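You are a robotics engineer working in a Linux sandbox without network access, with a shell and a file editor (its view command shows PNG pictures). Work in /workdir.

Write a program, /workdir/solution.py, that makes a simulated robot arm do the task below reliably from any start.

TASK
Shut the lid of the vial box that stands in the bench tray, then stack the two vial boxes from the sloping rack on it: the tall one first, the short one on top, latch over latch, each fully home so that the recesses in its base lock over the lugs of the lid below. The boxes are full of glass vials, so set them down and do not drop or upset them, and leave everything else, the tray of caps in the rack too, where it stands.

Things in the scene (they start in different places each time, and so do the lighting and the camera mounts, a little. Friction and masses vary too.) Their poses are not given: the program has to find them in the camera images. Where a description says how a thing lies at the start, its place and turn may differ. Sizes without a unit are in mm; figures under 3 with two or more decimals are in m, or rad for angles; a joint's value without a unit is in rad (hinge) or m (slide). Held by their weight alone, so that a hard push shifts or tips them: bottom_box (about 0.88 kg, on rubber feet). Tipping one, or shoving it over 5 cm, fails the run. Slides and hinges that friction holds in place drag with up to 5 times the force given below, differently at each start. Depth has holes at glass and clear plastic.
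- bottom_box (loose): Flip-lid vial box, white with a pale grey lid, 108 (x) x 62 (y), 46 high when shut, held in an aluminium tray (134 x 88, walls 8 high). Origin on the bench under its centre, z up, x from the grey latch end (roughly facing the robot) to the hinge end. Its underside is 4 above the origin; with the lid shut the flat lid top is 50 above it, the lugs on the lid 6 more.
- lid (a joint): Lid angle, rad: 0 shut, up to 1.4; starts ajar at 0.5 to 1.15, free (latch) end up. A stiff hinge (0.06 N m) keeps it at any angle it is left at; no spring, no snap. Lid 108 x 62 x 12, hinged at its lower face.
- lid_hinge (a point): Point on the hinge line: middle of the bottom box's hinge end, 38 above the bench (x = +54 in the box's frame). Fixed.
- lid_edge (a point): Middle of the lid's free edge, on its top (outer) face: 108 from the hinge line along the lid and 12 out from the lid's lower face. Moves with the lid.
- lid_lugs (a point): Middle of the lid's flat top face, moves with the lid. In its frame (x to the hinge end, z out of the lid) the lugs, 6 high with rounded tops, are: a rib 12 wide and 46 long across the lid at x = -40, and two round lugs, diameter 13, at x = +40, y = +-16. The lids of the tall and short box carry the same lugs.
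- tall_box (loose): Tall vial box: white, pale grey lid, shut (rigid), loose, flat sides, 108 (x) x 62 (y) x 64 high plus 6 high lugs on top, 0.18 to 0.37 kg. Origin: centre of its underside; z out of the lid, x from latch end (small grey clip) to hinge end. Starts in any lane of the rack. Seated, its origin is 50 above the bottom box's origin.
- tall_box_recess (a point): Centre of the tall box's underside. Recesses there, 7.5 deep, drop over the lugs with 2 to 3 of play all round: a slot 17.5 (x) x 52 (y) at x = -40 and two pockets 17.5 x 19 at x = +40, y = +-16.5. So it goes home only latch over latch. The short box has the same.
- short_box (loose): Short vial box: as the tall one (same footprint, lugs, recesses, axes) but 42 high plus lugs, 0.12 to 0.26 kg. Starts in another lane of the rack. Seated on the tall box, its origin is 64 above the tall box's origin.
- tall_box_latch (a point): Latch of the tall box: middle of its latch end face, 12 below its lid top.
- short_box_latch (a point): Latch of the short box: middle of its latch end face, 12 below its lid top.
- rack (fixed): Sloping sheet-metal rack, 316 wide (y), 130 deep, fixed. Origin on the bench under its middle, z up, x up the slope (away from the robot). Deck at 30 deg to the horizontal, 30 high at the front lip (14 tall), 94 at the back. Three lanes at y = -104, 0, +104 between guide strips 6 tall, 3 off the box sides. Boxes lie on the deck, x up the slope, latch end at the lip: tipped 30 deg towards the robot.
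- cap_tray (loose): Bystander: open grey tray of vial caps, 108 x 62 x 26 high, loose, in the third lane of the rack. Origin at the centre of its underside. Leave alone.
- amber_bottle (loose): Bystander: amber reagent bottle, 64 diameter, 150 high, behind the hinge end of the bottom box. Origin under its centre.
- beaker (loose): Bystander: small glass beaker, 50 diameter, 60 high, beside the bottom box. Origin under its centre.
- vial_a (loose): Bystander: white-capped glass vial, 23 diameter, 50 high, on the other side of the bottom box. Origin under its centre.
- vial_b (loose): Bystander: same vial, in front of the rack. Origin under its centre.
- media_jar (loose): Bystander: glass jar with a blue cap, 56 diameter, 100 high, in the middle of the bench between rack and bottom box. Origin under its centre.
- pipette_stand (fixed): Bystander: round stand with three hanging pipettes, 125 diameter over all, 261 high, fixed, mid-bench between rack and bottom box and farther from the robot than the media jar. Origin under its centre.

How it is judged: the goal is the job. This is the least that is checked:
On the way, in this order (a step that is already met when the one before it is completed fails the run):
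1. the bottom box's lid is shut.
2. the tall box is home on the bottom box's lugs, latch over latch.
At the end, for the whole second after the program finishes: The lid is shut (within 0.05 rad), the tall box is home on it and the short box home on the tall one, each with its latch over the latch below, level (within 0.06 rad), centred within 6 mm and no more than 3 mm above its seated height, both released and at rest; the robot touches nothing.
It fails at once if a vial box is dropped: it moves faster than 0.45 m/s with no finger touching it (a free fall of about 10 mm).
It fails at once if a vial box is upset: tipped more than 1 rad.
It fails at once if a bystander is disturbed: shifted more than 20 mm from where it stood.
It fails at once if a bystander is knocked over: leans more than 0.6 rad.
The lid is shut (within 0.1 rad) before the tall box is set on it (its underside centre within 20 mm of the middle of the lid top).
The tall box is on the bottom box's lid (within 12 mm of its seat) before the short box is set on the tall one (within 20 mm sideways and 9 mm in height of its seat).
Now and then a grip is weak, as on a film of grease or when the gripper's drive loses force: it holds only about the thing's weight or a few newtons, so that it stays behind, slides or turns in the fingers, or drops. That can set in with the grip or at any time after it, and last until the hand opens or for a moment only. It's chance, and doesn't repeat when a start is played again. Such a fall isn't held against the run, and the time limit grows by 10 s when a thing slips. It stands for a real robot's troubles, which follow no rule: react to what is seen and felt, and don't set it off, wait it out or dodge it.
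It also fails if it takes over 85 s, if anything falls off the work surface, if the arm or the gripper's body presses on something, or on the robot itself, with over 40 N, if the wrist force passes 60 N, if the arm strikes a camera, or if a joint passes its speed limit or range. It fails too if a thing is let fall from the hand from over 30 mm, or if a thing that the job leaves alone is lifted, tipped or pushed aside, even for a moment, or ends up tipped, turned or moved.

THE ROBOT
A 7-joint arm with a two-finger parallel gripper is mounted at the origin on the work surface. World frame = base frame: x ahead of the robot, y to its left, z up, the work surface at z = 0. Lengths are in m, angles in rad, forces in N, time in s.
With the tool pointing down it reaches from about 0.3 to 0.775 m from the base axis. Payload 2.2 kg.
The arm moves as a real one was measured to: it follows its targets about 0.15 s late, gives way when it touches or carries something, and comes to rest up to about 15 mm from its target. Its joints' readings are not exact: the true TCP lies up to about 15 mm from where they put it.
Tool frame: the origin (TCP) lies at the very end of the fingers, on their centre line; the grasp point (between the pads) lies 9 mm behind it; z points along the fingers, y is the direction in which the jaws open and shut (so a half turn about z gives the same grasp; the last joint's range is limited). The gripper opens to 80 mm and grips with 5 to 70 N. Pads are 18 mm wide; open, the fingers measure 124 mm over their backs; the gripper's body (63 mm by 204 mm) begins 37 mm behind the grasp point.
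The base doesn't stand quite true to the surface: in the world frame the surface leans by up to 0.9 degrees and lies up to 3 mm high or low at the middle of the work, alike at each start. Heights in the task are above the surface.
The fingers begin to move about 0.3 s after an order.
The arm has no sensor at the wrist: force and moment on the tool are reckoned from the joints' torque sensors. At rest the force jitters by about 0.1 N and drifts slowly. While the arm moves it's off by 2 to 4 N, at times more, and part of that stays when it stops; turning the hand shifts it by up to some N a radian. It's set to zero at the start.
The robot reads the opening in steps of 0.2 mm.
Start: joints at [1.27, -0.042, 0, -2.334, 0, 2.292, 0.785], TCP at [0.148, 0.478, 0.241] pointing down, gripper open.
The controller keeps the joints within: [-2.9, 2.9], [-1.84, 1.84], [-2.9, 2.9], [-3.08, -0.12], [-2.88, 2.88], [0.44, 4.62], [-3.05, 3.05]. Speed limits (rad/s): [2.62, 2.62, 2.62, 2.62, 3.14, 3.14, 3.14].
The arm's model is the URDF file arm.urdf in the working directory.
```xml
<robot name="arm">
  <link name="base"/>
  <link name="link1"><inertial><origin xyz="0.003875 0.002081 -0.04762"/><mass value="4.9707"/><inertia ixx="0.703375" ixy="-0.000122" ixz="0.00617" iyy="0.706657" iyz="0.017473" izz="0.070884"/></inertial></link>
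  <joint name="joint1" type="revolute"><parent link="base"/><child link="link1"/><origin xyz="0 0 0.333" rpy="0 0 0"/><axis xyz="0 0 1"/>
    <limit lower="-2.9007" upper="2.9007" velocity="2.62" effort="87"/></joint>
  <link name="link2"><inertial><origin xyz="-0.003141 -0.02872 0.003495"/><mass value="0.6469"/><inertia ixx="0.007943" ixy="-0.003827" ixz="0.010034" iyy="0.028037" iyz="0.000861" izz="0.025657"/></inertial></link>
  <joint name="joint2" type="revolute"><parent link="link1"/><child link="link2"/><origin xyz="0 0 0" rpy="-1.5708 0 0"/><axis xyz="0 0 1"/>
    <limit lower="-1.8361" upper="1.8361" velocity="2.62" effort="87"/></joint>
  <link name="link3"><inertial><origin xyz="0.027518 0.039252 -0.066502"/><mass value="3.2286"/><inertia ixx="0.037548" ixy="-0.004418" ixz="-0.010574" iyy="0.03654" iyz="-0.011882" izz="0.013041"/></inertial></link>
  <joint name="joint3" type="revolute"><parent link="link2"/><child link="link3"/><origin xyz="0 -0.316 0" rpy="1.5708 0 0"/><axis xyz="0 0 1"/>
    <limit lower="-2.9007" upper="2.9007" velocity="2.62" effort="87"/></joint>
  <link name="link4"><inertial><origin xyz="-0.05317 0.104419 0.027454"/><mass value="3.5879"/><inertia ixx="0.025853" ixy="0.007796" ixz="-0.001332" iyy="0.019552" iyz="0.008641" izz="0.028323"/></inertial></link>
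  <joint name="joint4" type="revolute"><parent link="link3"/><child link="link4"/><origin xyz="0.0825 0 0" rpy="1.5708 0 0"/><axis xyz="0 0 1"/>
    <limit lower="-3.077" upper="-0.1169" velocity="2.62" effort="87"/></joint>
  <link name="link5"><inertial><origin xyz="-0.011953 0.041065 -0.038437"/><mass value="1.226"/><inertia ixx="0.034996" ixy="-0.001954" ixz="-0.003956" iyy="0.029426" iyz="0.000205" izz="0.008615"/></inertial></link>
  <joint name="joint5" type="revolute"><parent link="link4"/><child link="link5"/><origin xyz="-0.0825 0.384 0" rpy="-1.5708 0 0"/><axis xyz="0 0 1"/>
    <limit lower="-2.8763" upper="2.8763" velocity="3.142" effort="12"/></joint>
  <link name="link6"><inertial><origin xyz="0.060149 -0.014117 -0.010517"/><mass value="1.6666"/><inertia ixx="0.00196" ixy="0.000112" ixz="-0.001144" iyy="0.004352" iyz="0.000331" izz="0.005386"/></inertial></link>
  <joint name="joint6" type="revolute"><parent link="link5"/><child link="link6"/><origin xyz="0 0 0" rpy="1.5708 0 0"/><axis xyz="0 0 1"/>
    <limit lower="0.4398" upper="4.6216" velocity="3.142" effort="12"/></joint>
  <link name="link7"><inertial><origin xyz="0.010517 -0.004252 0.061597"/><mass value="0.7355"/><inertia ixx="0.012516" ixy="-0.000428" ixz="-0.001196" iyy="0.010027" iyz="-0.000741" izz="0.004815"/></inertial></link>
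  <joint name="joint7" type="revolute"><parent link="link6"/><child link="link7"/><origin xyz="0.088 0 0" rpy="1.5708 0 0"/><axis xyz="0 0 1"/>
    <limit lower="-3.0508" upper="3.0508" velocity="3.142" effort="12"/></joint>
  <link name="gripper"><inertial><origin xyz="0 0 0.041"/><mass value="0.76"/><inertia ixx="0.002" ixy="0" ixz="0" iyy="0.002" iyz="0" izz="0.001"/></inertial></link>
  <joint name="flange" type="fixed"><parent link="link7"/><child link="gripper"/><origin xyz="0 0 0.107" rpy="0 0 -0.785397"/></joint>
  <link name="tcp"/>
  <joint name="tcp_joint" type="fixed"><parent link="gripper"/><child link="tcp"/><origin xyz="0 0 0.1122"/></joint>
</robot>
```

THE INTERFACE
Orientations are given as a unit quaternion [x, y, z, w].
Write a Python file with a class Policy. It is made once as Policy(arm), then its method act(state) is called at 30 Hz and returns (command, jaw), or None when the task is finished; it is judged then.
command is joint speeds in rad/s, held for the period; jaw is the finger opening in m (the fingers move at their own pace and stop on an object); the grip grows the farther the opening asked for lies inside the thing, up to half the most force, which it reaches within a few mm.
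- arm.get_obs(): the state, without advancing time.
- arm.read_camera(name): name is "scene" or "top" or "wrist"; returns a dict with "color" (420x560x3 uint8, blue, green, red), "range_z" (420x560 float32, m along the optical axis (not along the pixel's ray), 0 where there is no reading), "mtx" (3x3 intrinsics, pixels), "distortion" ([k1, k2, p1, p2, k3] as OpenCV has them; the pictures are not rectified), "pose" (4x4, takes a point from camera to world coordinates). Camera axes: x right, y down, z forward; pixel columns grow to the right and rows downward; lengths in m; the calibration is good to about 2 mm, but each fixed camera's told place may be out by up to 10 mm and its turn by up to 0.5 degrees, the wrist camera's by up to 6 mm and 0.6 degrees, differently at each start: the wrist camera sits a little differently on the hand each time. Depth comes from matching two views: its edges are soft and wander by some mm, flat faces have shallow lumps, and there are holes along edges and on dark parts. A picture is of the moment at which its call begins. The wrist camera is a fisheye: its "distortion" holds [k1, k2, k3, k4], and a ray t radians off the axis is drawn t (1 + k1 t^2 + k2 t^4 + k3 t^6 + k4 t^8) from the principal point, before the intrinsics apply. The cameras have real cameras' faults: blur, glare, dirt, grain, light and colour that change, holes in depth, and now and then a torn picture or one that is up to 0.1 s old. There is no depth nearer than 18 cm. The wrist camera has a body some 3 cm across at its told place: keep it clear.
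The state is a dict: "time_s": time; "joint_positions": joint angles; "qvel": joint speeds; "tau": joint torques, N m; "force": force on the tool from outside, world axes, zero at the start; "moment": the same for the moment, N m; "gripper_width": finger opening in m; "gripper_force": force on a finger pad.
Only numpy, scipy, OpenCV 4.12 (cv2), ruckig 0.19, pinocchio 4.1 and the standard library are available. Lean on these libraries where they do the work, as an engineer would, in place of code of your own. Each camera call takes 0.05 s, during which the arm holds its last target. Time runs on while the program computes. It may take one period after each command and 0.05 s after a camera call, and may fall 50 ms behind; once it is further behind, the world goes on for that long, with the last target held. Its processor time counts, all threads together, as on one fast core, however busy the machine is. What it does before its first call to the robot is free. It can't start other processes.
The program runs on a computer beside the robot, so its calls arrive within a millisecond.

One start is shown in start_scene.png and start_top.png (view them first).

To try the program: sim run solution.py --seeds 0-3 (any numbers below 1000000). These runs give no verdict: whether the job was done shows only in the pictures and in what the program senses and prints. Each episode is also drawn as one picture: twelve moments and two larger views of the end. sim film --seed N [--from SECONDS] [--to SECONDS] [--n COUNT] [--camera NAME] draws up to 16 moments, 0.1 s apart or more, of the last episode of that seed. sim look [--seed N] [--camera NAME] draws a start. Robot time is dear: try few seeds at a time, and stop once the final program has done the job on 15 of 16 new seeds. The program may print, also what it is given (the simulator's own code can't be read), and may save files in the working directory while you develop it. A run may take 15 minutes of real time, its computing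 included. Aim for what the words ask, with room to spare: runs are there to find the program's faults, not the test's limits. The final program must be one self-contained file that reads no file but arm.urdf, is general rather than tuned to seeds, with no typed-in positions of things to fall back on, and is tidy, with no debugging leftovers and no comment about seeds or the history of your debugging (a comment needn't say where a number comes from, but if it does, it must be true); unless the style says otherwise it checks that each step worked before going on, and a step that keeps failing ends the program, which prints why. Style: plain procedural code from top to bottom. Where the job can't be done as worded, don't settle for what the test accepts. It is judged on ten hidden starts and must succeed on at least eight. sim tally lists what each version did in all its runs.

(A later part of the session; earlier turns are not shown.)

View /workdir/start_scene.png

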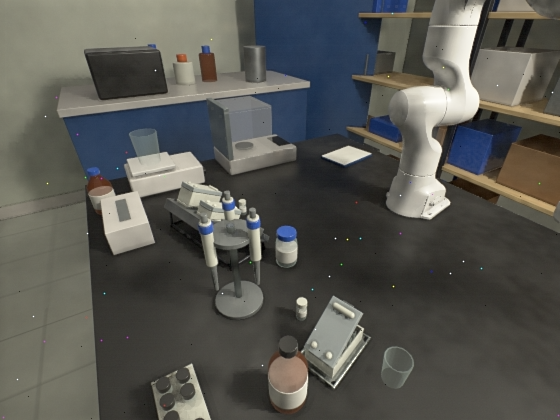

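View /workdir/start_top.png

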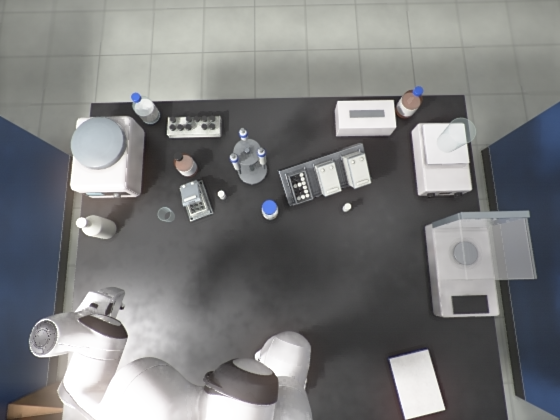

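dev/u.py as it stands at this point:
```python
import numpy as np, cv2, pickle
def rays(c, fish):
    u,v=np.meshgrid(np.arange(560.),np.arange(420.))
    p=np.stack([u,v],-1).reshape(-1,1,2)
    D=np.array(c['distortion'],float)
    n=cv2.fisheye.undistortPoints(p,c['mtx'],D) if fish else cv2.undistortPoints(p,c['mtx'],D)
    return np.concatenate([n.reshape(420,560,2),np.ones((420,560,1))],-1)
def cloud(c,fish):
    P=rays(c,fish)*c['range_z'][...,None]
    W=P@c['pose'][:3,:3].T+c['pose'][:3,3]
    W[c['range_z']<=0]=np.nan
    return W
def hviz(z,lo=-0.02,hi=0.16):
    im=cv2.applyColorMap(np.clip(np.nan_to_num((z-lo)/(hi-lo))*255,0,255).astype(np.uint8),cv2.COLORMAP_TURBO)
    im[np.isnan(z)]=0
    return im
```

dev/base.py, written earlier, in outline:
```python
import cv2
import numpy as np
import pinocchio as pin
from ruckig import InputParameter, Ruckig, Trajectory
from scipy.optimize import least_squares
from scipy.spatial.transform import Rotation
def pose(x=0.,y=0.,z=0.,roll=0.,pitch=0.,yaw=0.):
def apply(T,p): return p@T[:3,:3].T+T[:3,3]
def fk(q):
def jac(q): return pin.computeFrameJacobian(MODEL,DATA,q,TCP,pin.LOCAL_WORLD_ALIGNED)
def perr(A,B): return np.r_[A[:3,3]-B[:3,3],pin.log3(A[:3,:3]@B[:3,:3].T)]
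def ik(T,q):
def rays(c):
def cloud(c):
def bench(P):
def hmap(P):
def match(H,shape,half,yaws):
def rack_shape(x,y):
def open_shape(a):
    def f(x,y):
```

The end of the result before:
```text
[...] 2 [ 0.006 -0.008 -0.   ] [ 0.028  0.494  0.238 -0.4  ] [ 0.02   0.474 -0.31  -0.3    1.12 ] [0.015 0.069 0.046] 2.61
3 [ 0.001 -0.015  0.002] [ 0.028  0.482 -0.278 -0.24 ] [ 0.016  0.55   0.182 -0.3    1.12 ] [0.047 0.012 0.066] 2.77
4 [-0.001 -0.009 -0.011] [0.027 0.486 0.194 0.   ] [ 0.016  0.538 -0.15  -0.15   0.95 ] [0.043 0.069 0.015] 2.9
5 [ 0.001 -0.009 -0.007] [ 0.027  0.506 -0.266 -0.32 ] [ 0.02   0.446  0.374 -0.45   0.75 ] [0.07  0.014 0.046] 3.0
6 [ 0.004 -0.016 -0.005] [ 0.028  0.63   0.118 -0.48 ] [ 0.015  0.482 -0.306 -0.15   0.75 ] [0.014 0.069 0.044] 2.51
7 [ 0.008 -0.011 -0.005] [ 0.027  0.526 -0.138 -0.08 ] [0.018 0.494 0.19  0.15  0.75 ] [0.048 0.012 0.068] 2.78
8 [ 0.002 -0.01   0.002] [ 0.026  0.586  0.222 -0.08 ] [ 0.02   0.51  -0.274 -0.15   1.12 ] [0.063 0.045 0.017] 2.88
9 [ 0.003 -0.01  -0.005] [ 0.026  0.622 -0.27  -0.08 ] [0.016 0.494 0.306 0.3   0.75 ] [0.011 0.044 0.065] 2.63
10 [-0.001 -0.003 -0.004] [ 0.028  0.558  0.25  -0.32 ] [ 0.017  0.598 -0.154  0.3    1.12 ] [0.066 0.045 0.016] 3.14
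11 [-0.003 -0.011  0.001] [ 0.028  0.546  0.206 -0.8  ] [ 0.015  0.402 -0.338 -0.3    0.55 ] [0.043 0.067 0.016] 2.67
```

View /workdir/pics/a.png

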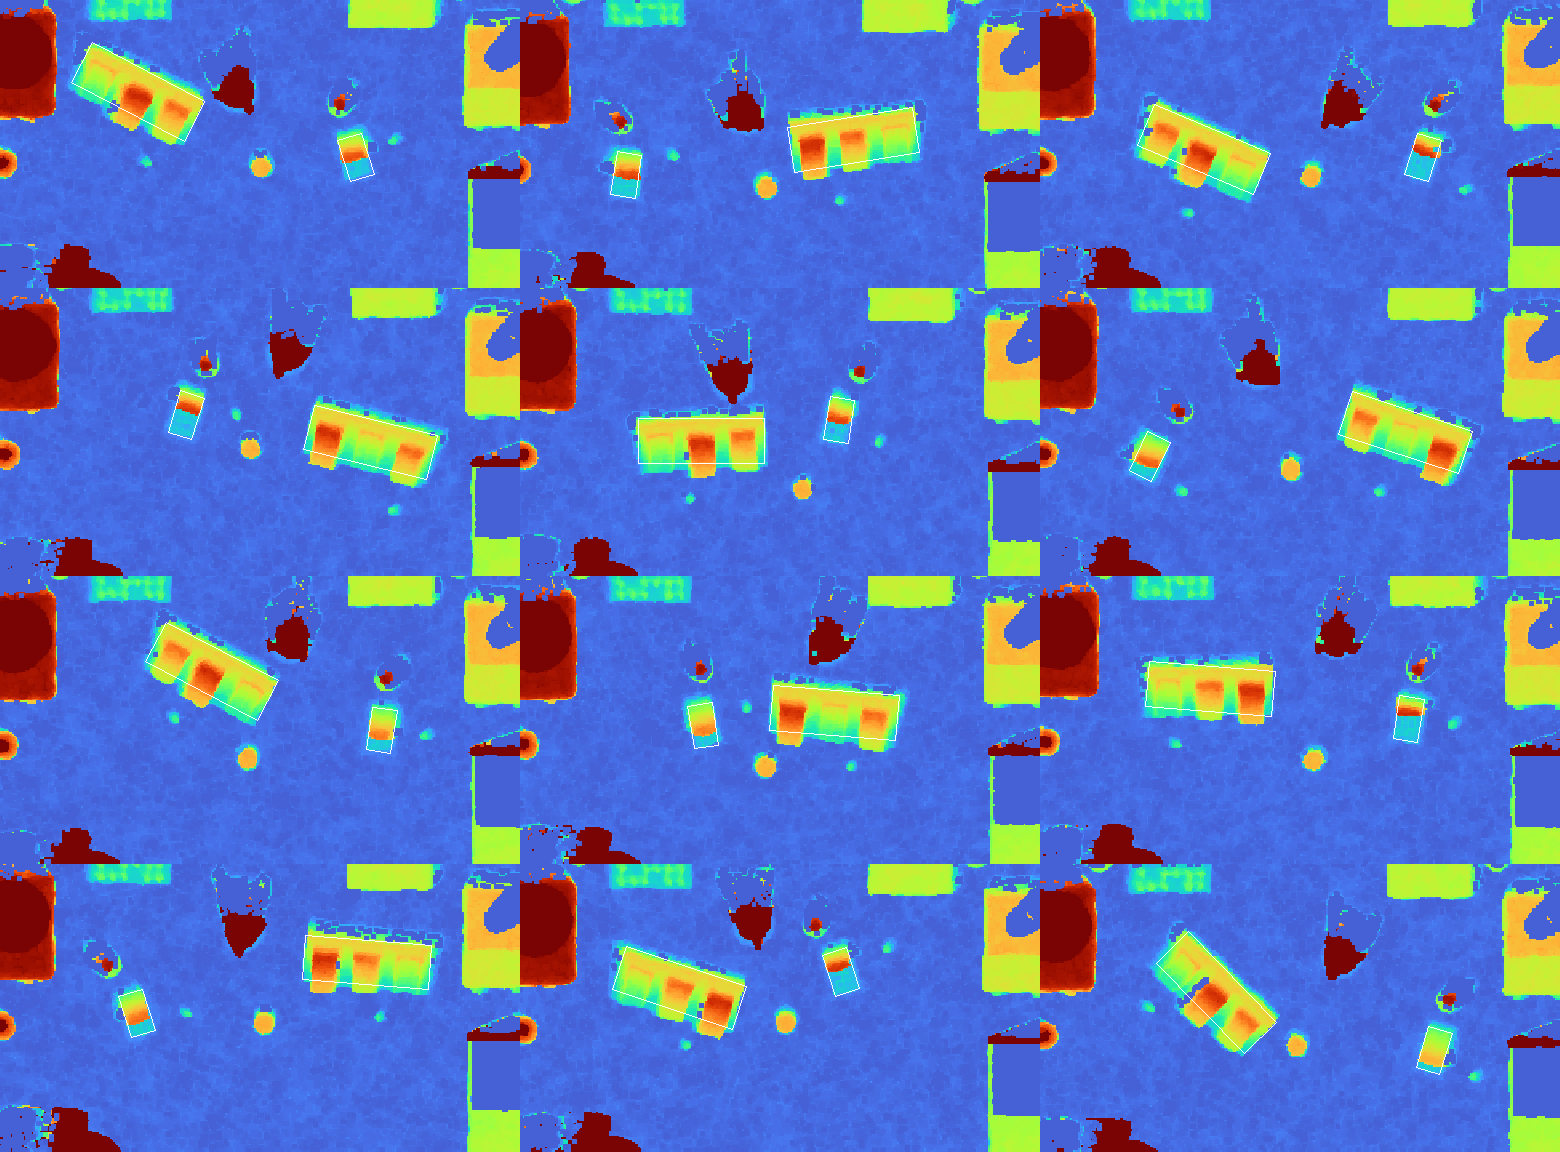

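```bash
cd /workdir; cat dev/base.py > dev/ex1.py; cat >> dev/ex1.py <<'E'
import pickle
DOWN=pose(roll=np.pi)
class Policy:
    def __init__(s,arm):
        s.arm=arm; s.g=s.run(); s.log=[]; s.pics=[]; s.jaw=0.08; s.aim=None
    def act(s,st):
        s.st=st
        if s.aim is None: s.aim=st['joint_positions'].copy(); s.aim[:]=[1.27,-0.042,0,-2.334,0,2.292,0.785]
        try: q=next(s.g)
        except StopIteration:
            pickle.dump((s.log,s.pics,s.info),open('/workdir/data/ex1.pkl','wb')); return None
        v=(q-s.aim)/DT; s.aim=q.copy(); s.log.append((st,q.copy()))
        return v,s.jaw
    def move(s,T,wait=0.6,vm=1.0):
        q1=ik(T,s.aim); q0=s.aim.copy()
        n=max(6,int((np.abs(q1-q0).max()/vm*1.9)/DT))
        for i in range(1,n+1):
            u=i/n; yield q0+(q1-q0)*(10*u**3-15*u**4+6*u**5)
        for i in range(int(wait/DT)): yield q1
    def line(s,d,speed,wait=0.6):
        T=fk(s.aim); n=int(np.linalg.norm(d)/speed/DT)
        for i in range(1,n+1): yield ik(pose(*(np.array(d)*i/n))@T,s.aim)
        for i in range(int(wait/DT)): yield s.aim
    def snap(s,name):
        s.pics.append((name,s.arm.get_obs(),s.arm.read_camera('wrist'),s.arm.read_camera('wrist'),s.arm.read_camera('top')))
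    def run(s):
        k,H,rk,bb,R,B,lanes=survey(s.arm.read_camera('top')); s.info=(R,B,lanes)
        print(s.arm.get_obs()['time_s'])
        yield s.aim
        yield from s.move(B@pose(-0.06,0,0.27)@DOWN); s.snap('b0')
        yield from s.move(B@pose(-0.09,0,0.19)@DOWN); s.snap('b1')
        for d in ([0.01,0,0],[-0.01,0,0],[0,0.01,0],[0,-0.01,0],[0,0,0.01],[0,0,-0.01]):
            yield from s.line(d,0.01,0.5)
        s.jaw=0.0
        yield from s.move(B@pose(-0.02,0,0.21)@DOWN,1.5); s.snap('b2')
        s.jaw=0.08
        yield from s.move(pose(0.35,0,0.3)@DOWN,0.1)
        L=sorted(lanes,key=lambda l:-l[0])
        yield from s.move(L[0][1]@pose(-0.04,0,0.064+0.13)@DOWN); s.snap('t0')
        yield from s.move(L[0][1]@pose(0,0,0.064+0.04)@DOWN); s.snap('t1')
        yield from s.move(L[0][1]@pose(0,0,0.064+0.13)@DOWN,0.1)
        yield from s.move(L[1][1]@pose(-0.04,0,0.042+0.13)@DOWN); s.snap('s0')
E
sim run dev/ex1.py --seeds 1; cat > dev/v3.py <<'E'
from u import hviz,pickle
import u
from base import *
np.set_printoptions(precision=4,suppress=True,linewidth=160)
log,pics,info=pickle.load(open('../data/ex1.pkl','rb'))
rows=[np.hstack([p[2]['color'],hviz(u.cloud(p[2],True)[...,2])]) for p in pics]
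cv2.imwrite('../pics/a.png',np.vstack(rows[:3]));cv2.imwrite('../pics/b.png',np.vstack(rows[3:]))
for st,q in log[::6]:
    print('%.2f'%st['time_s'],(fk(q)[:3,3]*1000).round(1),(perr(fk(st['joint_positions']),fk(q))*1000).round(1),((st['joint_positions']-q)*1000).round(1),st['force'].round(1),round(st['gripper_width'],4))
E
cd dev; python3 v3.py
```

View /workdir/pics/a.png

View /workdir/pics/b.png

```text
seed 1: ran (27.32 s, 0.91 s of it while the program computed)
  peaks (forces smoothed over 0.04 s; joint_speed as a share of its limit): {'wrist_N': 4.27, 'joint_speed': 0.34}
  printed:
    0.8833
seed 1 drawn, picture: /workdir/pics/film_13_1.png
1 run
0.00 [148.1 477.6 241.4] [-0.1 -0.2 -2.4 -4.1  1.3 -0.4] [-0.1  5.3  0.1  0.4 -0.   0.6  0.4] [0. 0. 0.] 0.0805
1.08 [150.8 477.2 241.7] [-2.7  0.2 -2.8 -4.1  1.3 16. ] [  5.2   4.5   0.1  -1.5  -0.    1.6 -10.7] [-0.1  0.  -0. ] 0.0805
1.28 [165.8 475.  243.6] [-16.3   2.   -4.6  -4.    1.5 104. ] [ 32.2   0.   -0.1 -12.2  -0.    8.  -71.9] [-1.   0.8  0.3] 0.08
1.48 [196.6 468.9 247.4] [-30.4   4.2  -6.7  -0.2   0.3 213.2] [  62.8   -9.1   -3.6  -30.4    0.    20.9 -154.1] [-1.7  0.5  0.9] 0.08
1.68 [239.3 456.9 252.7] [-39.2   9.4  -6.8  10.6  -6.3 298.3] [  85.1  -19.2   -8.1  -46.1   -0.    39.  -221.3] [-2.6  0.5 -0.8] 0.08
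1.88 [285.8 439.  258.6] [-40.4  15.5  -7.7  19.7 -15.1 335.8] [  93.1  -21.6  -11.   -54.9   -0.    57.9 -253.8] [-2.2  0.7  0.5] 0.08
2.08 [326.6 418.6 264. ] [-33.9  17.1  -7.6  19.5 -18.  314.2] [  84.   -19.6  -12.9  -52.6   -0.    59.4 -243.2] [-3.3  1.6 -1. ] 0.08
2.28 [354.9 401.6 267.8] [-22.2  13.3  -6.2  17.6 -18.1 240.1] [  61.2  -16.1  -13.3  -43.8   -0.    52.9 -192.1] [-4.5  1.1 -0.3] 0.08
2.48 [368.3 392.6 269.7] [ -9.3   6.   -4.7  16.1 -16.9 138.7] [  33.6  -10.9  -13.3  -32.7    0.    45.1 -118.4] [-4.2  1.1 -0. ] 0.08
2.68 [370.7 391.  270. ] [ -0.5   0.3  -3.7  14.9 -15.3  54.7] [ 14.5  -6.4 -13.3 -23.7  -0.   38.7 -53.5] [-4.6  1.  -0.6] 0.08
2.88 [370.7 391.  270. ] [  0.5  -0.1  -3.6  14.4 -14.4  27.5] [ 12.3  -4.9 -13.1 -21.4   0.   36.8 -28.3] [-5.3  1.8 -0.5] 0.08
3.08 [370.7 391.  270. ] [  0.5  -0.2  -3.7  14.2 -14.2  23.5] [ 12.3  -4.9 -13.1 -21.5   0.   36.6 -24.3] [-5.5  1.9 -0.3] 0.08
3.28 [370.7 391.  270. ] [  0.5  -0.2  -3.7  14.2 -14.2  23. ] [ 12.3  -4.9 -13.1 -21.4  -0.   36.6 -23.8] [-5.4  2.  -0.4] 0.08
3.63 [357.1 394.9 229.2] [ 13.9  -4.   36.7  13.7 -13.7  22.8] [-11.3 -43.4 -12.8  44.7   0.  -68.8 -46.8] [-4.8  1.3  0.4] 0.08
3.83 [341.  395.4 190. ] [ 13.7  -4.5  38.4 -14.3  13.2  22.8] [ -25.2  -41.5   -0.1   66.1   -0.  -127.1  -48.1] [-3.   0.7  2.6] 0.08
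4.03 [341.  395.4 190. ] [ -3.8  -0.8 -13.5 -25.5  23.   24.2] [  0.7  31.4   3.8   9.8   0.  -12.8 -19.8] [-4.9  2.7 -1.7] 0.08
4.23 [341.  395.4 190. ] [ -0.2   1.3  -7.4 -12.7  11.4  21.5] [  0.7  22.7   1.2  12.5   0.   -6.9 -19.7] [-3.8  0.3 -1.5] 0.08
4.43 [341.  395.4 190. ] [ 0.3  1.9 -4.4 -8.5  7.6 21.5] [  0.7  17.    1.2  12.5  -0.   -6.9 -19.7] [-5.   1.2 -1.9] 0.08
4.78 [343.  395.4 190. ] [-1.6  1.9 -4.4 -8.4  7.6 21.5] [  3.5  13.6   1.2   7.9  -0.   -5.6 -16.8] [-5.1  1.1 -1.7] 0.08
4.98 [345.  395.4 190. ] [-2.9  1.2 -4.4 -8.5  7.4 19.6] [  5.9  10.2  -0.2   3.3  -0.   -4.4 -13.9] [-5.   0.3 -0.9] 0.08
5.18 [347.  395.4 190. ] [-3.7  0.2 -4.4 -8.6  7.5 16.6] [  6.1   6.8  -0.5  -1.3  -0.   -3.2 -11.1] [-4.6  1.9  0.6] 0.08
5.38 [349.  395.4 190. ] [-4.6 -0.6 -4.3 -8.3  7.3 13.9] [ 6.2  3.4 -0.5 -5.7 -0.  -1.9 -8.2] [-4.6  2.1  0.5] 0.08
5.58 [351.  395.4 190. ] [-5.  -0.9 -3.6 -7.   6.1 11.3] [ 6.4  0.1 -0.5 -8.6  0.  -0.7 -5.3] [-5.   1.3  0.3] 0.08
5.78 [351.  395.4 190. ] [-3.5 -1.2 -2.9 -5.7  5.   8.8] [ 4.   0.1 -0.5 -6.8 -0.  -0.7 -5.3] [-5.2  0.8  0.2] 0.08
5.98 [351.  395.4 190. ] [-3.4 -1.2 -2.8 -5.6  4.9  8.6] [ 3.8  0.  -0.5 -6.8  0.  -0.7 -5.3] [-5.6  1.   0.2] 0.08
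6.18 [350.  395.4 190. ] [-2.4 -1.2 -2.8 -5.6  4.9  8.6] [ 2.4  1.8 -0.6 -4.4 -0.  -1.3 -6.8] [-5.5  0.9  0.2] 0.08
6.38 [348.  395.4 190. ] [-0.4 -1.3 -2.8 -5.6  4.9  8.6] [-0.5  5.2 -0.6  0.3 -0.  -2.6 -9.6] [-5.8  1.   0.1] 0.08
6.58 [346.  395.4 190. ] [ 1.6 -1.3 -2.8 -5.6  4.9  8.6] [ -3.3   8.5  -0.6   4.9  -0.   -3.8 -12.5] [-5.7  1.   0.1] 0.08
6.78 [344.  395.4 190. ] [ 3.4 -1.  -2.8 -5.6  4.9  9.2] [ -5.5  11.9  -0.6   9.5   0.   -5.  -15.3] [-5.1  0.9  0.2] 0.08
6.98 [342.  395.4 190. ] [ 4.1  0.1 -2.8 -5.6  4.9 12.5] [ -5.2  15.3  -0.6  14.1  -0.   -6.3 -18.2] [-3.   1.1  0.3] 0.08
7.18 [341.  395.4 190. ] [ 3.7  0.7 -3.3 -6.4  5.6 15.2] [ -4.   17.   -0.6  15.4   0.   -6.9 -19.7] [-3.4  0.4 -0. ] 0.08
7.38 [341.  395.4 190. ] [ 2.9  0.8 -3.6 -7.1  6.2 16.5] [ -2.7  17.   -0.5  14.4   0.   -6.9 -19.7] [-3.4  0.1  0.6] 0.08
7.58 [341.  395.4 190. ] [ 2.9  0.8 -3.6 -7.1  6.2 16.5] [ -2.7  17.   -0.5  14.4   0.   -6.9 -19.7] [-3.7  0.2  0.6] 0.08
7.78 [341.  397.4 190. ] [ 2.9 -1.2 -3.6 -7.1  6.2 16.5] [ -5.1  13.1  -0.5   9.1   0.   -5.5 -22.2] [-3.4  0.1  0.7] 0.08
7.98 [341.  399.4 190. ] [ 2.1 -2.5 -3.6 -7.1  6.2 18.6] [ -5.5   9.2  -0.5   3.8  -0.   -4.  -24.6] [-2.4 -0.6  1. ] 0.08
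8.18 [341.  401.4 190. ] [ 1.  -3.6 -3.7 -7.2  6.2 21. ] [ -5.4   5.3  -0.5  -1.6  -0.   -2.6 -26.9] [-2.2 -0.   1.2] 0.08
8.38 [341.  403.4 190. ] [ 0.1 -4.8 -3.6 -7.2  6.2 21.4] [ -5.4   1.3  -0.5  -7.    0.   -1.2 -27.4] [-2.8 -0.1  1. ] 0.08
8.58 [341.  405.4 190. ] [-0.5 -5.5 -3.1 -6.2  5.3 21.5] [ -5.4  -2.6  -0.6 -11.1   0.    0.4 -27.5] [-3.3 -0.2  0.2] 0.08
8.78 [341.  405.4 190. ] [-0.8 -4.  -2.3 -4.7  4.  21.5] [ -3.2  -2.6  -0.5  -9.1   0.    0.3 -25.2] [-3.4  0.5 -0.1] 0.08
8.98 [341.  405.4 190. ] [-0.9 -3.9 -2.3 -4.6  3.9 21.6] [ -2.9  -2.6  -0.5  -8.9  -0.    0.3 -25. ] [-3.7  0.3  0.1] 0.08
9.18 [341.  404.4 190. ] [-0.9 -2.9 -2.2 -4.6  3.9 21.5] [ -1.8  -0.6  -0.5  -6.2   0.   -0.4 -23.8] [-3.5  0.   0.1] 0.08
9.38 [341.  402.4 190. ] [-0.9 -0.9 -2.2 -4.6  3.9 21.6] [  0.7   3.3  -0.5  -0.8  -0.   -1.9 -21.3] [-3.7  0.2  0.1] 0.08
9.58 [341.  400.4 190. ] [-0.9  1.1 -2.2 -4.6  3.9 21.5] [  3.1   7.2  -0.5   4.6  -0.   -3.3 -18.9] [-3.7  0.2  0.1] 0.08
9.78 [341.  398.4 190. ] [-0.8  3.  -2.3 -4.6  3.9 21.4] [  5.5  11.2  -0.5   9.9   0.   -4.8 -16.4] [-3.9  0.1  0.2] 0.08
9.98 [341.  396.4 190. ] [-0.1  4.2 -2.4 -4.8  4.1 19.2] [  5.9  15.1  -0.5  14.9   0.   -6.2 -13.9] [-4.5  0.3 -0.6] 0.08
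10.18 [341.  395.4 190. ] [ 0.3  3.6 -3.3 -6.5  5.5 16.7] [  4.5  17.   -0.5  15.4  -0.   -6.9 -12.7] [-3.   1.   0.6] 0.08
10.38 [341.  395.4 190. ] [ 0.5  2.9 -3.6 -7.2  6.2 15.6] [  3.4  17.   -0.5  14.4  -0.   -6.9 -12.7] [-3.4  1.   0.4] 0.08
10.58 [341.  395.4 190. ] [ 0.5  2.9 -3.6 -7.2  6.1 15.6] [  3.5  17.   -0.5  14.4  -0.1  -6.9 -12.7] [-3.3  1.1  0.4] 0.08
10.78 [341.  395.4 192. ] [ 0.5  2.9 -5.7 -7.2  6.2 15.6] [  3.5  20.7  -0.6  13.1  -0.   -2.  -12.7] [-3.2  1.2  0.3] 0.08
10.98 [341.  395.4 194. ] [ 0.5  2.9 -7.6 -7.2  6.2 15.6] [  3.5  24.3  -0.6  11.9  -0.    3.  -12.7] [-3.1  1.1  0.3] 0.08
11.18 [341.  395.4 196. ] [ 0.7  3.1 -8.7 -5.9  5.  15.6] [  3.4  26.2  -0.6  10.6  -0.    7.9 -12.7] [-3.2  1.  -0.1] 0.08
11.38 [341.  395.4 198. ] [ 1.1  3.6 -8.4 -2.6  2.1 15.6] [  3.5  25.4  -0.5   9.2  -0.   12.9 -12.7] [-2.9  0.8 -0.7] 0.08
11.58 [341.  395.4 200. ] [ 1.4  3.9 -8.5  0.2 -0.3 15.5] [  3.5  25.4  -0.6   7.9   0.   17.9 -12.7] [-2.8  0.6 -1.2] 0.08
11.78 [341.  395.4 200. ] [ 1.7  4.3 -6.8  2.6 -2.3 15.5] [  3.4  22.2  -0.6   7.8   0.   17.8 -12.7] [-3.8  0.2 -2.1] 0.08
11.98 [341.  395.4 200. ] [ 1.7  4.4 -6.5  3.  -2.7 15.6] [  3.5  21.6  -0.6   7.9  -0.   17.8 -12.7] [-3.8 -0.3 -1.9] 0.08
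12.18 [341.  395.4 199. ] [ 1.7  4.3 -5.6  3.  -2.7 15.6] [  3.5  19.9  -0.6   8.5   0.   15.3 -12.7] [-3.8 -0.4 -1.9] 0.08
12.38 [341.  395.4 197. ] [ 1.7  4.4 -3.5  3.  -2.7 15.6] [  3.5  16.2  -0.6   9.9   0.   10.4 -12.7] [-3.8 -0.4 -1.8] 0.08
12.58 [341.  395.4 195. ] [ 1.5  4.1 -1.9  2.4 -2.2 15.6] [  3.5  12.7  -0.6  10.5  -0.    5.5 -12.6] [-3.8  0.5 -0.9] 0.08
12.78 [341.  395.4 193. ] [ 0.7  3.1 -1.   0.2 -0.3 15.6] [  3.5   9.   -0.6   8.9  -0.    0.5 -12.7] [-4.5  1.3  0.1] 0.08
12.98 [341.  395.4 191. ] [-0.1  2.3 -0.1 -1.7  1.4 15.6] [  3.5   5.3  -0.5   7.6  -0.   -4.4 -12.7] [-2.9  1.   0.3] 0.08
13.18 [341.  395.4 190. ] [-0.6  1.6 -0.7 -4.2  3.5 15.6] [  3.5   5.5  -0.6   7.   -0.   -6.9 -12.6] [-3.7  0.9  0.9] 0.08
13.38 [341.  395.4 190. ] [-0.8  1.4 -1.9 -6.   5.1 15.6] [  3.5   8.   -0.6   7.   -0.   -6.9 -12.6] [-3.   1.4  1.5] 0.08
13.58 [341.  395.4 190. ] [-0.8  1.4 -1.9 -5.9  5.1 15.6] [  3.5   8.   -0.6   7.   -0.   -6.9 -12.7] [-3.   1.4  1.7] 0.08
13.78 [395.7 388.2 205.8] [-54.7   8.1 -17.6  -5.7   4.8  13.8] [  85.4  -48.3   -0.8 -118.6   -0.    62.8   70.7] [-5.   1.9 -0.6] 0.08
13.98 [410.2 385.  210. ] [-18.4   1.8  -2.6  20.6 -23.8 -13.4] [ 36.3 -40.7 -10.6 -73.1  -1.2  63.8  40.1] [-2.7  0.7  1. ] 0.0765
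14.18 [410.2 385.  210. ] [  6.7  -5.3  -1.2  13.7 -18.3 -16.6] [ -5.9  -4.4  -8.8 -15.9  -1.2  34.2   2.9] [-1.5 -0.1  0.3] 0.0576
14.38 [410.2 385.  210. ] [ -0.4   1.3  -5.2  10.2 -11.9   0.3] [  1.8   3.2   0.6 -15.3  -1.2  34.2   2.9] [-4.2  0.2 -0.4] 0.0377
14.58 [410.2 385.  210. ] [  0.1   1.6  -4.7  11.1 -12.9   0.1] [  1.8   3.2   0.5 -14.   -1.2  34.2   2.9] [-3.9  0.3 -0.7] 0.0177
14.78 [410.2 385.  210. ] [  0.1   1.6  -4.7  11.1 -12.9   0.1] [  1.7   3.2   0.4 -14.   -1.2  34.2   2.9] [-3.9  0.4 -0.6] 0.001
14.98 [410.2 385.  210. ] [  0.    1.6  -4.7  11.1 -12.9   0.1] [  1.8   3.2   0.5 -14.   -1.2  34.2   2.9] [-3.9  0.6 -0.6] 0.0005
15.18 [410.2 385.  210. ] [  0.    1.6  -4.7  11.1 -12.9   0.1] [  1.8   3.1   0.5 -14.   -1.2  34.1   3. ] [-4.   0.3 -0.5] 0.0005
15.38 [410.2 385.  210. ] [  0.1   1.6  -4.7  11.1 -12.9   0.1] [  1.7   3.1   0.5 -14.   -1.2  34.2   2.9] [-3.9  0.3 -0.7] 0.0005
15.73 [412.3 379.1 212.5] [ -2.    7.6  -7.1  11.1 -12.9  -1.9] [12.  13.7  0.5 -6.5 -1.2 37.2 15.2] [-4.   0.3 -0.8] 0.0005
15.93 [421.9 346.  225.5] [ -8.2  36.3 -19.8   9.7 -12.  -19.6] [60.7 71.3 -1.4 35.5 -1.2 51.1 79.8] [-5.8  2.8 -0.2] 0.0038
16.13 [432.9 279.3 248.6] [ -0.2  70.4 -31.    2.1  -6.1 -40.6] [116.8 156.3  -9.6 111.6  -1.2  50.7 148.7] [-4.7  3.3 -1.9] 0.0229
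16.33 [430.9 191.5 273.3] [ 20.3  85.1 -30.7  -3.6   2.4 -56.8] [150.4 210.  -18.2 160.5  -1.2  45.5 189.8] [-3.   2.  -0.4] 0.0428
16.53 [410.2 106.8 290.7] [ 38.8  76.1 -20.7  -3.1  11.8 -63.9] [155.4 219.2 -23.6 169.4  -1.1  37.8 196.6] [-2.8  2.6 -0. ] 0.0628
16.73 [381.   44.8 298.4] [ 42.5  52.1 -10.2   2.   17.4 -59.1] [131.7 188.7 -25.3 142.5  -1.2  29.9 167.4] [-2.2  1.   0.2] 0.0789
16.93 [358.7  11.2 300. ] [ 31.   26.9  -4.4   8.1  14.7 -45.4] [ 88.3 128.3 -25.3  91.4  -1.2  23.4 111.6] [-3.3  1.3  0.7] 0.08
17.13 [350.4   0.5 300. ] [ 14.7   7.9  -3.   11.6   4.7 -29.1] [ 42.   60.1 -24.8  36.8  -1.2  19.2  50.6] [-3.6  1.7  0.8] 0.08
17.33 [350.   0. 300.] [  5.8   1.1  -2.6   9.   -4.4 -17.8] [ 17.6  21.2 -18.1   7.   -1.2  18.9  20.9] [-2.4  0.7 -0.9] 0.08
17.53 [350.4   0.4 299.5] [  4.7   1.6  -2.1   2.7  -3.3 -16.9] [ 17.6  17.5 -13.8   5.9  -5.9  15.   26. ] [-1.9  0.5 -0.4] 0.08
17.73 [352.7   2.5 296.5] [  2.2  -0.6   0.7 -20.9   8.8 -28.7] [ 22.5  12.9 -13.7  13.1 -33.9  -8.   57.3] [-2.1  1.  -0.3] 0.08
17.93 [358.1   6.3 290.2] [ -4.6  -4.    5.  -60.8  42.3 -43. ] [ 30.2   2.7 -13.7  25.9 -85.4 -60.  109.7] [-3.3  1.1  1.1] 0.08
18.13 [366.5   9.2 281.3] [-10.1  -3.    8.9 -78.9  74.9 -52.4] [  36.7   -9.6  -13.7   36.6 -125.2 -103.   159.5] [-3.2 -0.5  0.9] 0.08
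18.33 [376.8   6.9 270.7] [-12.1   2.1   9.5 -74.1 105.  -48. ] [  39.9  -13.7  -13.6   43.7 -157.  -126.4  199.2] [-4.9  0.1  1. ] 0.08
18.53 [386.1  -4.1 259. ] [-10.8  10.7   9.7 -44.7 126.  -29.1] [  39.4  -14.1  -13.7   49.3 -176.4 -141.2  221.8] [-3.7  0.4  0.5] 0.08
18.73 [390.7 -24.3 246.2] [ -6.   19.5  10.2  -0.8 125.3  -4.4] [  35.5  -13.8  -13.7   49.9 -180.1 -144.4  223.6] [-3.9  0.4 -1.3] 0.08
18.93 [388.3 -49.7 232.9] [  0.8  24.5  10.   39.2 102.2  14.7] [  29.2  -12.4  -13.7   44.9 -167.6 -134.8  205.1] [-3.1 -0.2 -0.6] 0.08
19.13 [380.3 -74.  220.8] [ 6.2 23.7  8.5 60.  69.  22.4] [  22.3   -9.6  -13.6   35.9 -141.5 -114.   170.5] [-3.8  0.6 -0.6] 0.08
19.33 [370.9 -92.3 211.8] [ 7.7 18.4  5.6 59.2 40.3 20.1] [  16.    -6.   -13.7   24.9 -106.8  -85.9  126.2] [-2.5  0.7 -1.2] 0.08
19.53 [ 364.4 -102.5  206.7] [ 5.5 11.4  2.3 44.3 22.9 12.9] [ 10.7  -1.7 -13.6  14.4 -70.2 -55.7  80. ] [-3.5  0.4 -2.2] 0.08
19.73 [ 362.2 -105.7  205.1] [ 2.2  5.4 -0.5 27.  14.8  6.1] [  7.4   2.3 -13.7   6.6 -40.4 -30.6  42.5] [-4.2  0.7 -1.4] 0.08
19.93 [ 362.1 -105.8  205. ] [ 0.9  2.9 -1.4 18.5 11.5  3.3] [  6.7   4.1 -13.6   4.  -27.2 -19.3  26.2] [-3.2  0.4 -1.4] 0.08
20.13 [ 362.1 -105.8  205. ] [ 0.9  2.7 -1.4 17.8 11.   3.1] [  6.7   4.1 -13.6   4.  -26.3 -18.4  25. ] [-3.3  0.4 -1.5] 0.08
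20.33 [ 362.1 -105.8  205. ] [ 0.9  2.6 -1.3 17.7 10.9  3. ] [  6.7   4.1 -13.7   4.1 -26.2 -18.3  25. ] [-3.3  0.5 -1.6] 0.08
20.68 [ 362.5 -105.8  204.9] [ 0.5  2.7 -1.3 17.5 11.2  2.9] [  6.1   2.  -13.6   2.4 -29.3 -18.7  27.7] [-3.3  0.4 -1.5] 0.08
20.88 [ 370.8 -106.1  202.5] [-8.   2.8  1.  14.7 14.1  1.1] [ -4.5 -39.1 -13.6 -29.7 -83.8 -26.1  74. ] [-3.3  0.3 -1.9] 0.08
21.08 [ 390.8 -105.7  193.8] [-25.3   1.6   8.9  13.3  10.6  -0.9] [ -31.  -127.6   -9.3  -96.7 -175.   -42.9  149.7] [-4.9 -0.3 -1.2] 0.08
21.28 [ 414.9 -102.4  176.9] [-31.4  -0.1  23.   23.2  -8.7   5. ] [ -45.2 -186.6   -4.7 -134.4 -223.1  -58.6  191.8] [-5.4  0.4 -0.8] 0.08
21.48 [432.6 -96.9 158.1] [-25.2  -1.2  25.4  32.9 -16.3  11.8] [ -38.2 -163.9   -4.1 -121.2 -195.4  -58.6  167.9] [-5.4  0.1 -0.3] 0.08
21.68 [440.  -93.5 148. ] [-12.9   0.1  11.7  31.6  -5.2  13.1] [ -22.1  -79.6   -3.4  -66.2 -112.   -45.9   94.6] [-4.3 -0.  -0.5] 0.08
21.88 [440.7 -93.1 147.1] [-3.7  1.3 -2.7 23.2  9.1  9.6] [ -9.2  -6.8  -3.3 -15.7 -43.5 -30.   34.9] [-4.4  0.2 -0.7] 0.08
22.08 [440.7 -93.1 147.1] [-1.6  0.3 -4.4 19.2 10.1  5.5] [ -8.    5.2  -3.3  -5.3 -31.2 -24.   25.3] [-4.7  0.1 -1.2] 0.08
22.28 [440.7 -93.1 147.1] [-1.5  0.1 -4.3 18.9  9.8  4.4] [ -8.1   5.2  -3.4  -5.  -30.2 -23.3  25.1] [-4.7  0.1 -1.3] 0.08
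22.63 [440.7 -93.2 147.2] [-1.5  0.2 -4.4 18.9  9.9  4.4] [ -8.    5.6  -3.3  -4.8 -29.4 -23.2  24.5] [-4.8  0.2 -1.2] 0.08
22.83 [439.8 -94.3 151.5] [-0.6  1.2 -8.6 16.6 12.7  3.4] [ -3.6  22.6  -3.3   6.5   3.9 -18.7  -5.6] [-4.7  0.1 -1.2] 0.08
23.03 [436.4 -97.3 165.1] [  3.5   3.4 -20.6   5.5  17.5   2.5] [  10.5   75.7   -3.4   43.9  109.1   -1.6 -104. ] [-5.7  1.7 -1.4] 0.08
23.23 [ 428.8 -100.4  185. ] [ 15.1   1.7 -28.  -13.3  13.2   9.3] [  24.7  134.9   -3.4   93.   195.6   22.1 -194.7] [-3.   0.7 -3.3] 0.08
23.43 [ 417.4 -101.6  204.2] [ 21.3  -4.4 -26.6 -24.9   5.8   3.3] [  30.6  157.9   -3.4  109.   223.2   46.8 -219.4] [-2.   1.1 -2.9] 0.08
23.63 [ 405.7 -101.2  217.4] [ 21.9  -7.  -18.5 -28.5  -5.7   1.4] [  34.2  141.    -3.4   94.   196.7   61.6 -190.7] [-2.6  0.  -1.8] 0.08
23.83 [ 398.2 -100.5  223.6] [ 15.9  -5.6 -10.8 -22.3  -8.4   4.8] [  27.3   97.4   -3.4   60.5  128.4   51.6 -127.5] [-1.6 -0.9 -1.3] 0.08
24.03 [ 396.3 -100.3  225. ] [  7.8  -3.7  -5.4 -21.9  -6.3   5. ] [ 18.5  50.1  -3.4  26.   56.6  39.6 -62.2] [-2.9  0.  -2.6] 0.08
24.23 [ 396.3 -100.6  224.9] [  4.1  -2.4  -3.6 -22.8  -5.4   5.1] [ 16.4  30.1  -3.4  11.1  29.5  35.7 -37.1] [-3.2  0.3 -1.3] 0.08
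24.43 [ 396.6 -113.2  220.6] [  3.4   9.7   0.5 -21.9  -9.6   4.1] [48.5  1.9 -3.4 -9.8 -5.1 47.9 26.8] [-3.7  0.9 -1.4] 0.08
24.63 [ 396.  -146.8  208.6] [ -0.6  31.6  10.1 -20.6  -9.6 -13.2] [104.  -69.2  -3.4 -63.3 -91.2  71.2 178.2] [-2.3  2.2 -1. ] 0.08
24.83 [ 392.7 -184.3  194.6] [ -5.4  35.5  14.8 -26.    3.4 -19.4] [ 110.1 -109.2   -5.1  -93.1 -121.2   74.6  216.4] [-3.6  1.  -0.9] 0.08
25.03 [ 389.8 -204.7  186.8] [ -6.3  17.4   8.5 -23.6  15.5 -18.2] [ 60.9 -68.   -7.1 -61.8 -81.6  52.9 131.5] [-3.3  0.1 -1.2] 0.08
25.23 [ 389.5 -206.7  186. ] [ -5.8  -1.   -2.5 -19.2  20.5 -14.8] [ 14.   -5.3  -7.  -18.1 -35.   32.8  40.5] [-4.7  1.  -0.6] 0.08
25.43 [ 389.5 -206.7  186. ] [ -3.5  -2.9  -4.4 -17.2  20.9 -12.6] [ 11.    9.   -6.9  -6.5 -27.5  29.7  29.3] [-4.4  1.  -0.8] 0.08
25.63 [ 389.5 -206.7  186. ] [ -3.3  -2.9  -4.3 -17.   20.6 -12.6] [ 11.    9.   -6.9  -6.3 -27.3  29.5  29.2] [-4.4  1.  -1.1] 0.08
```

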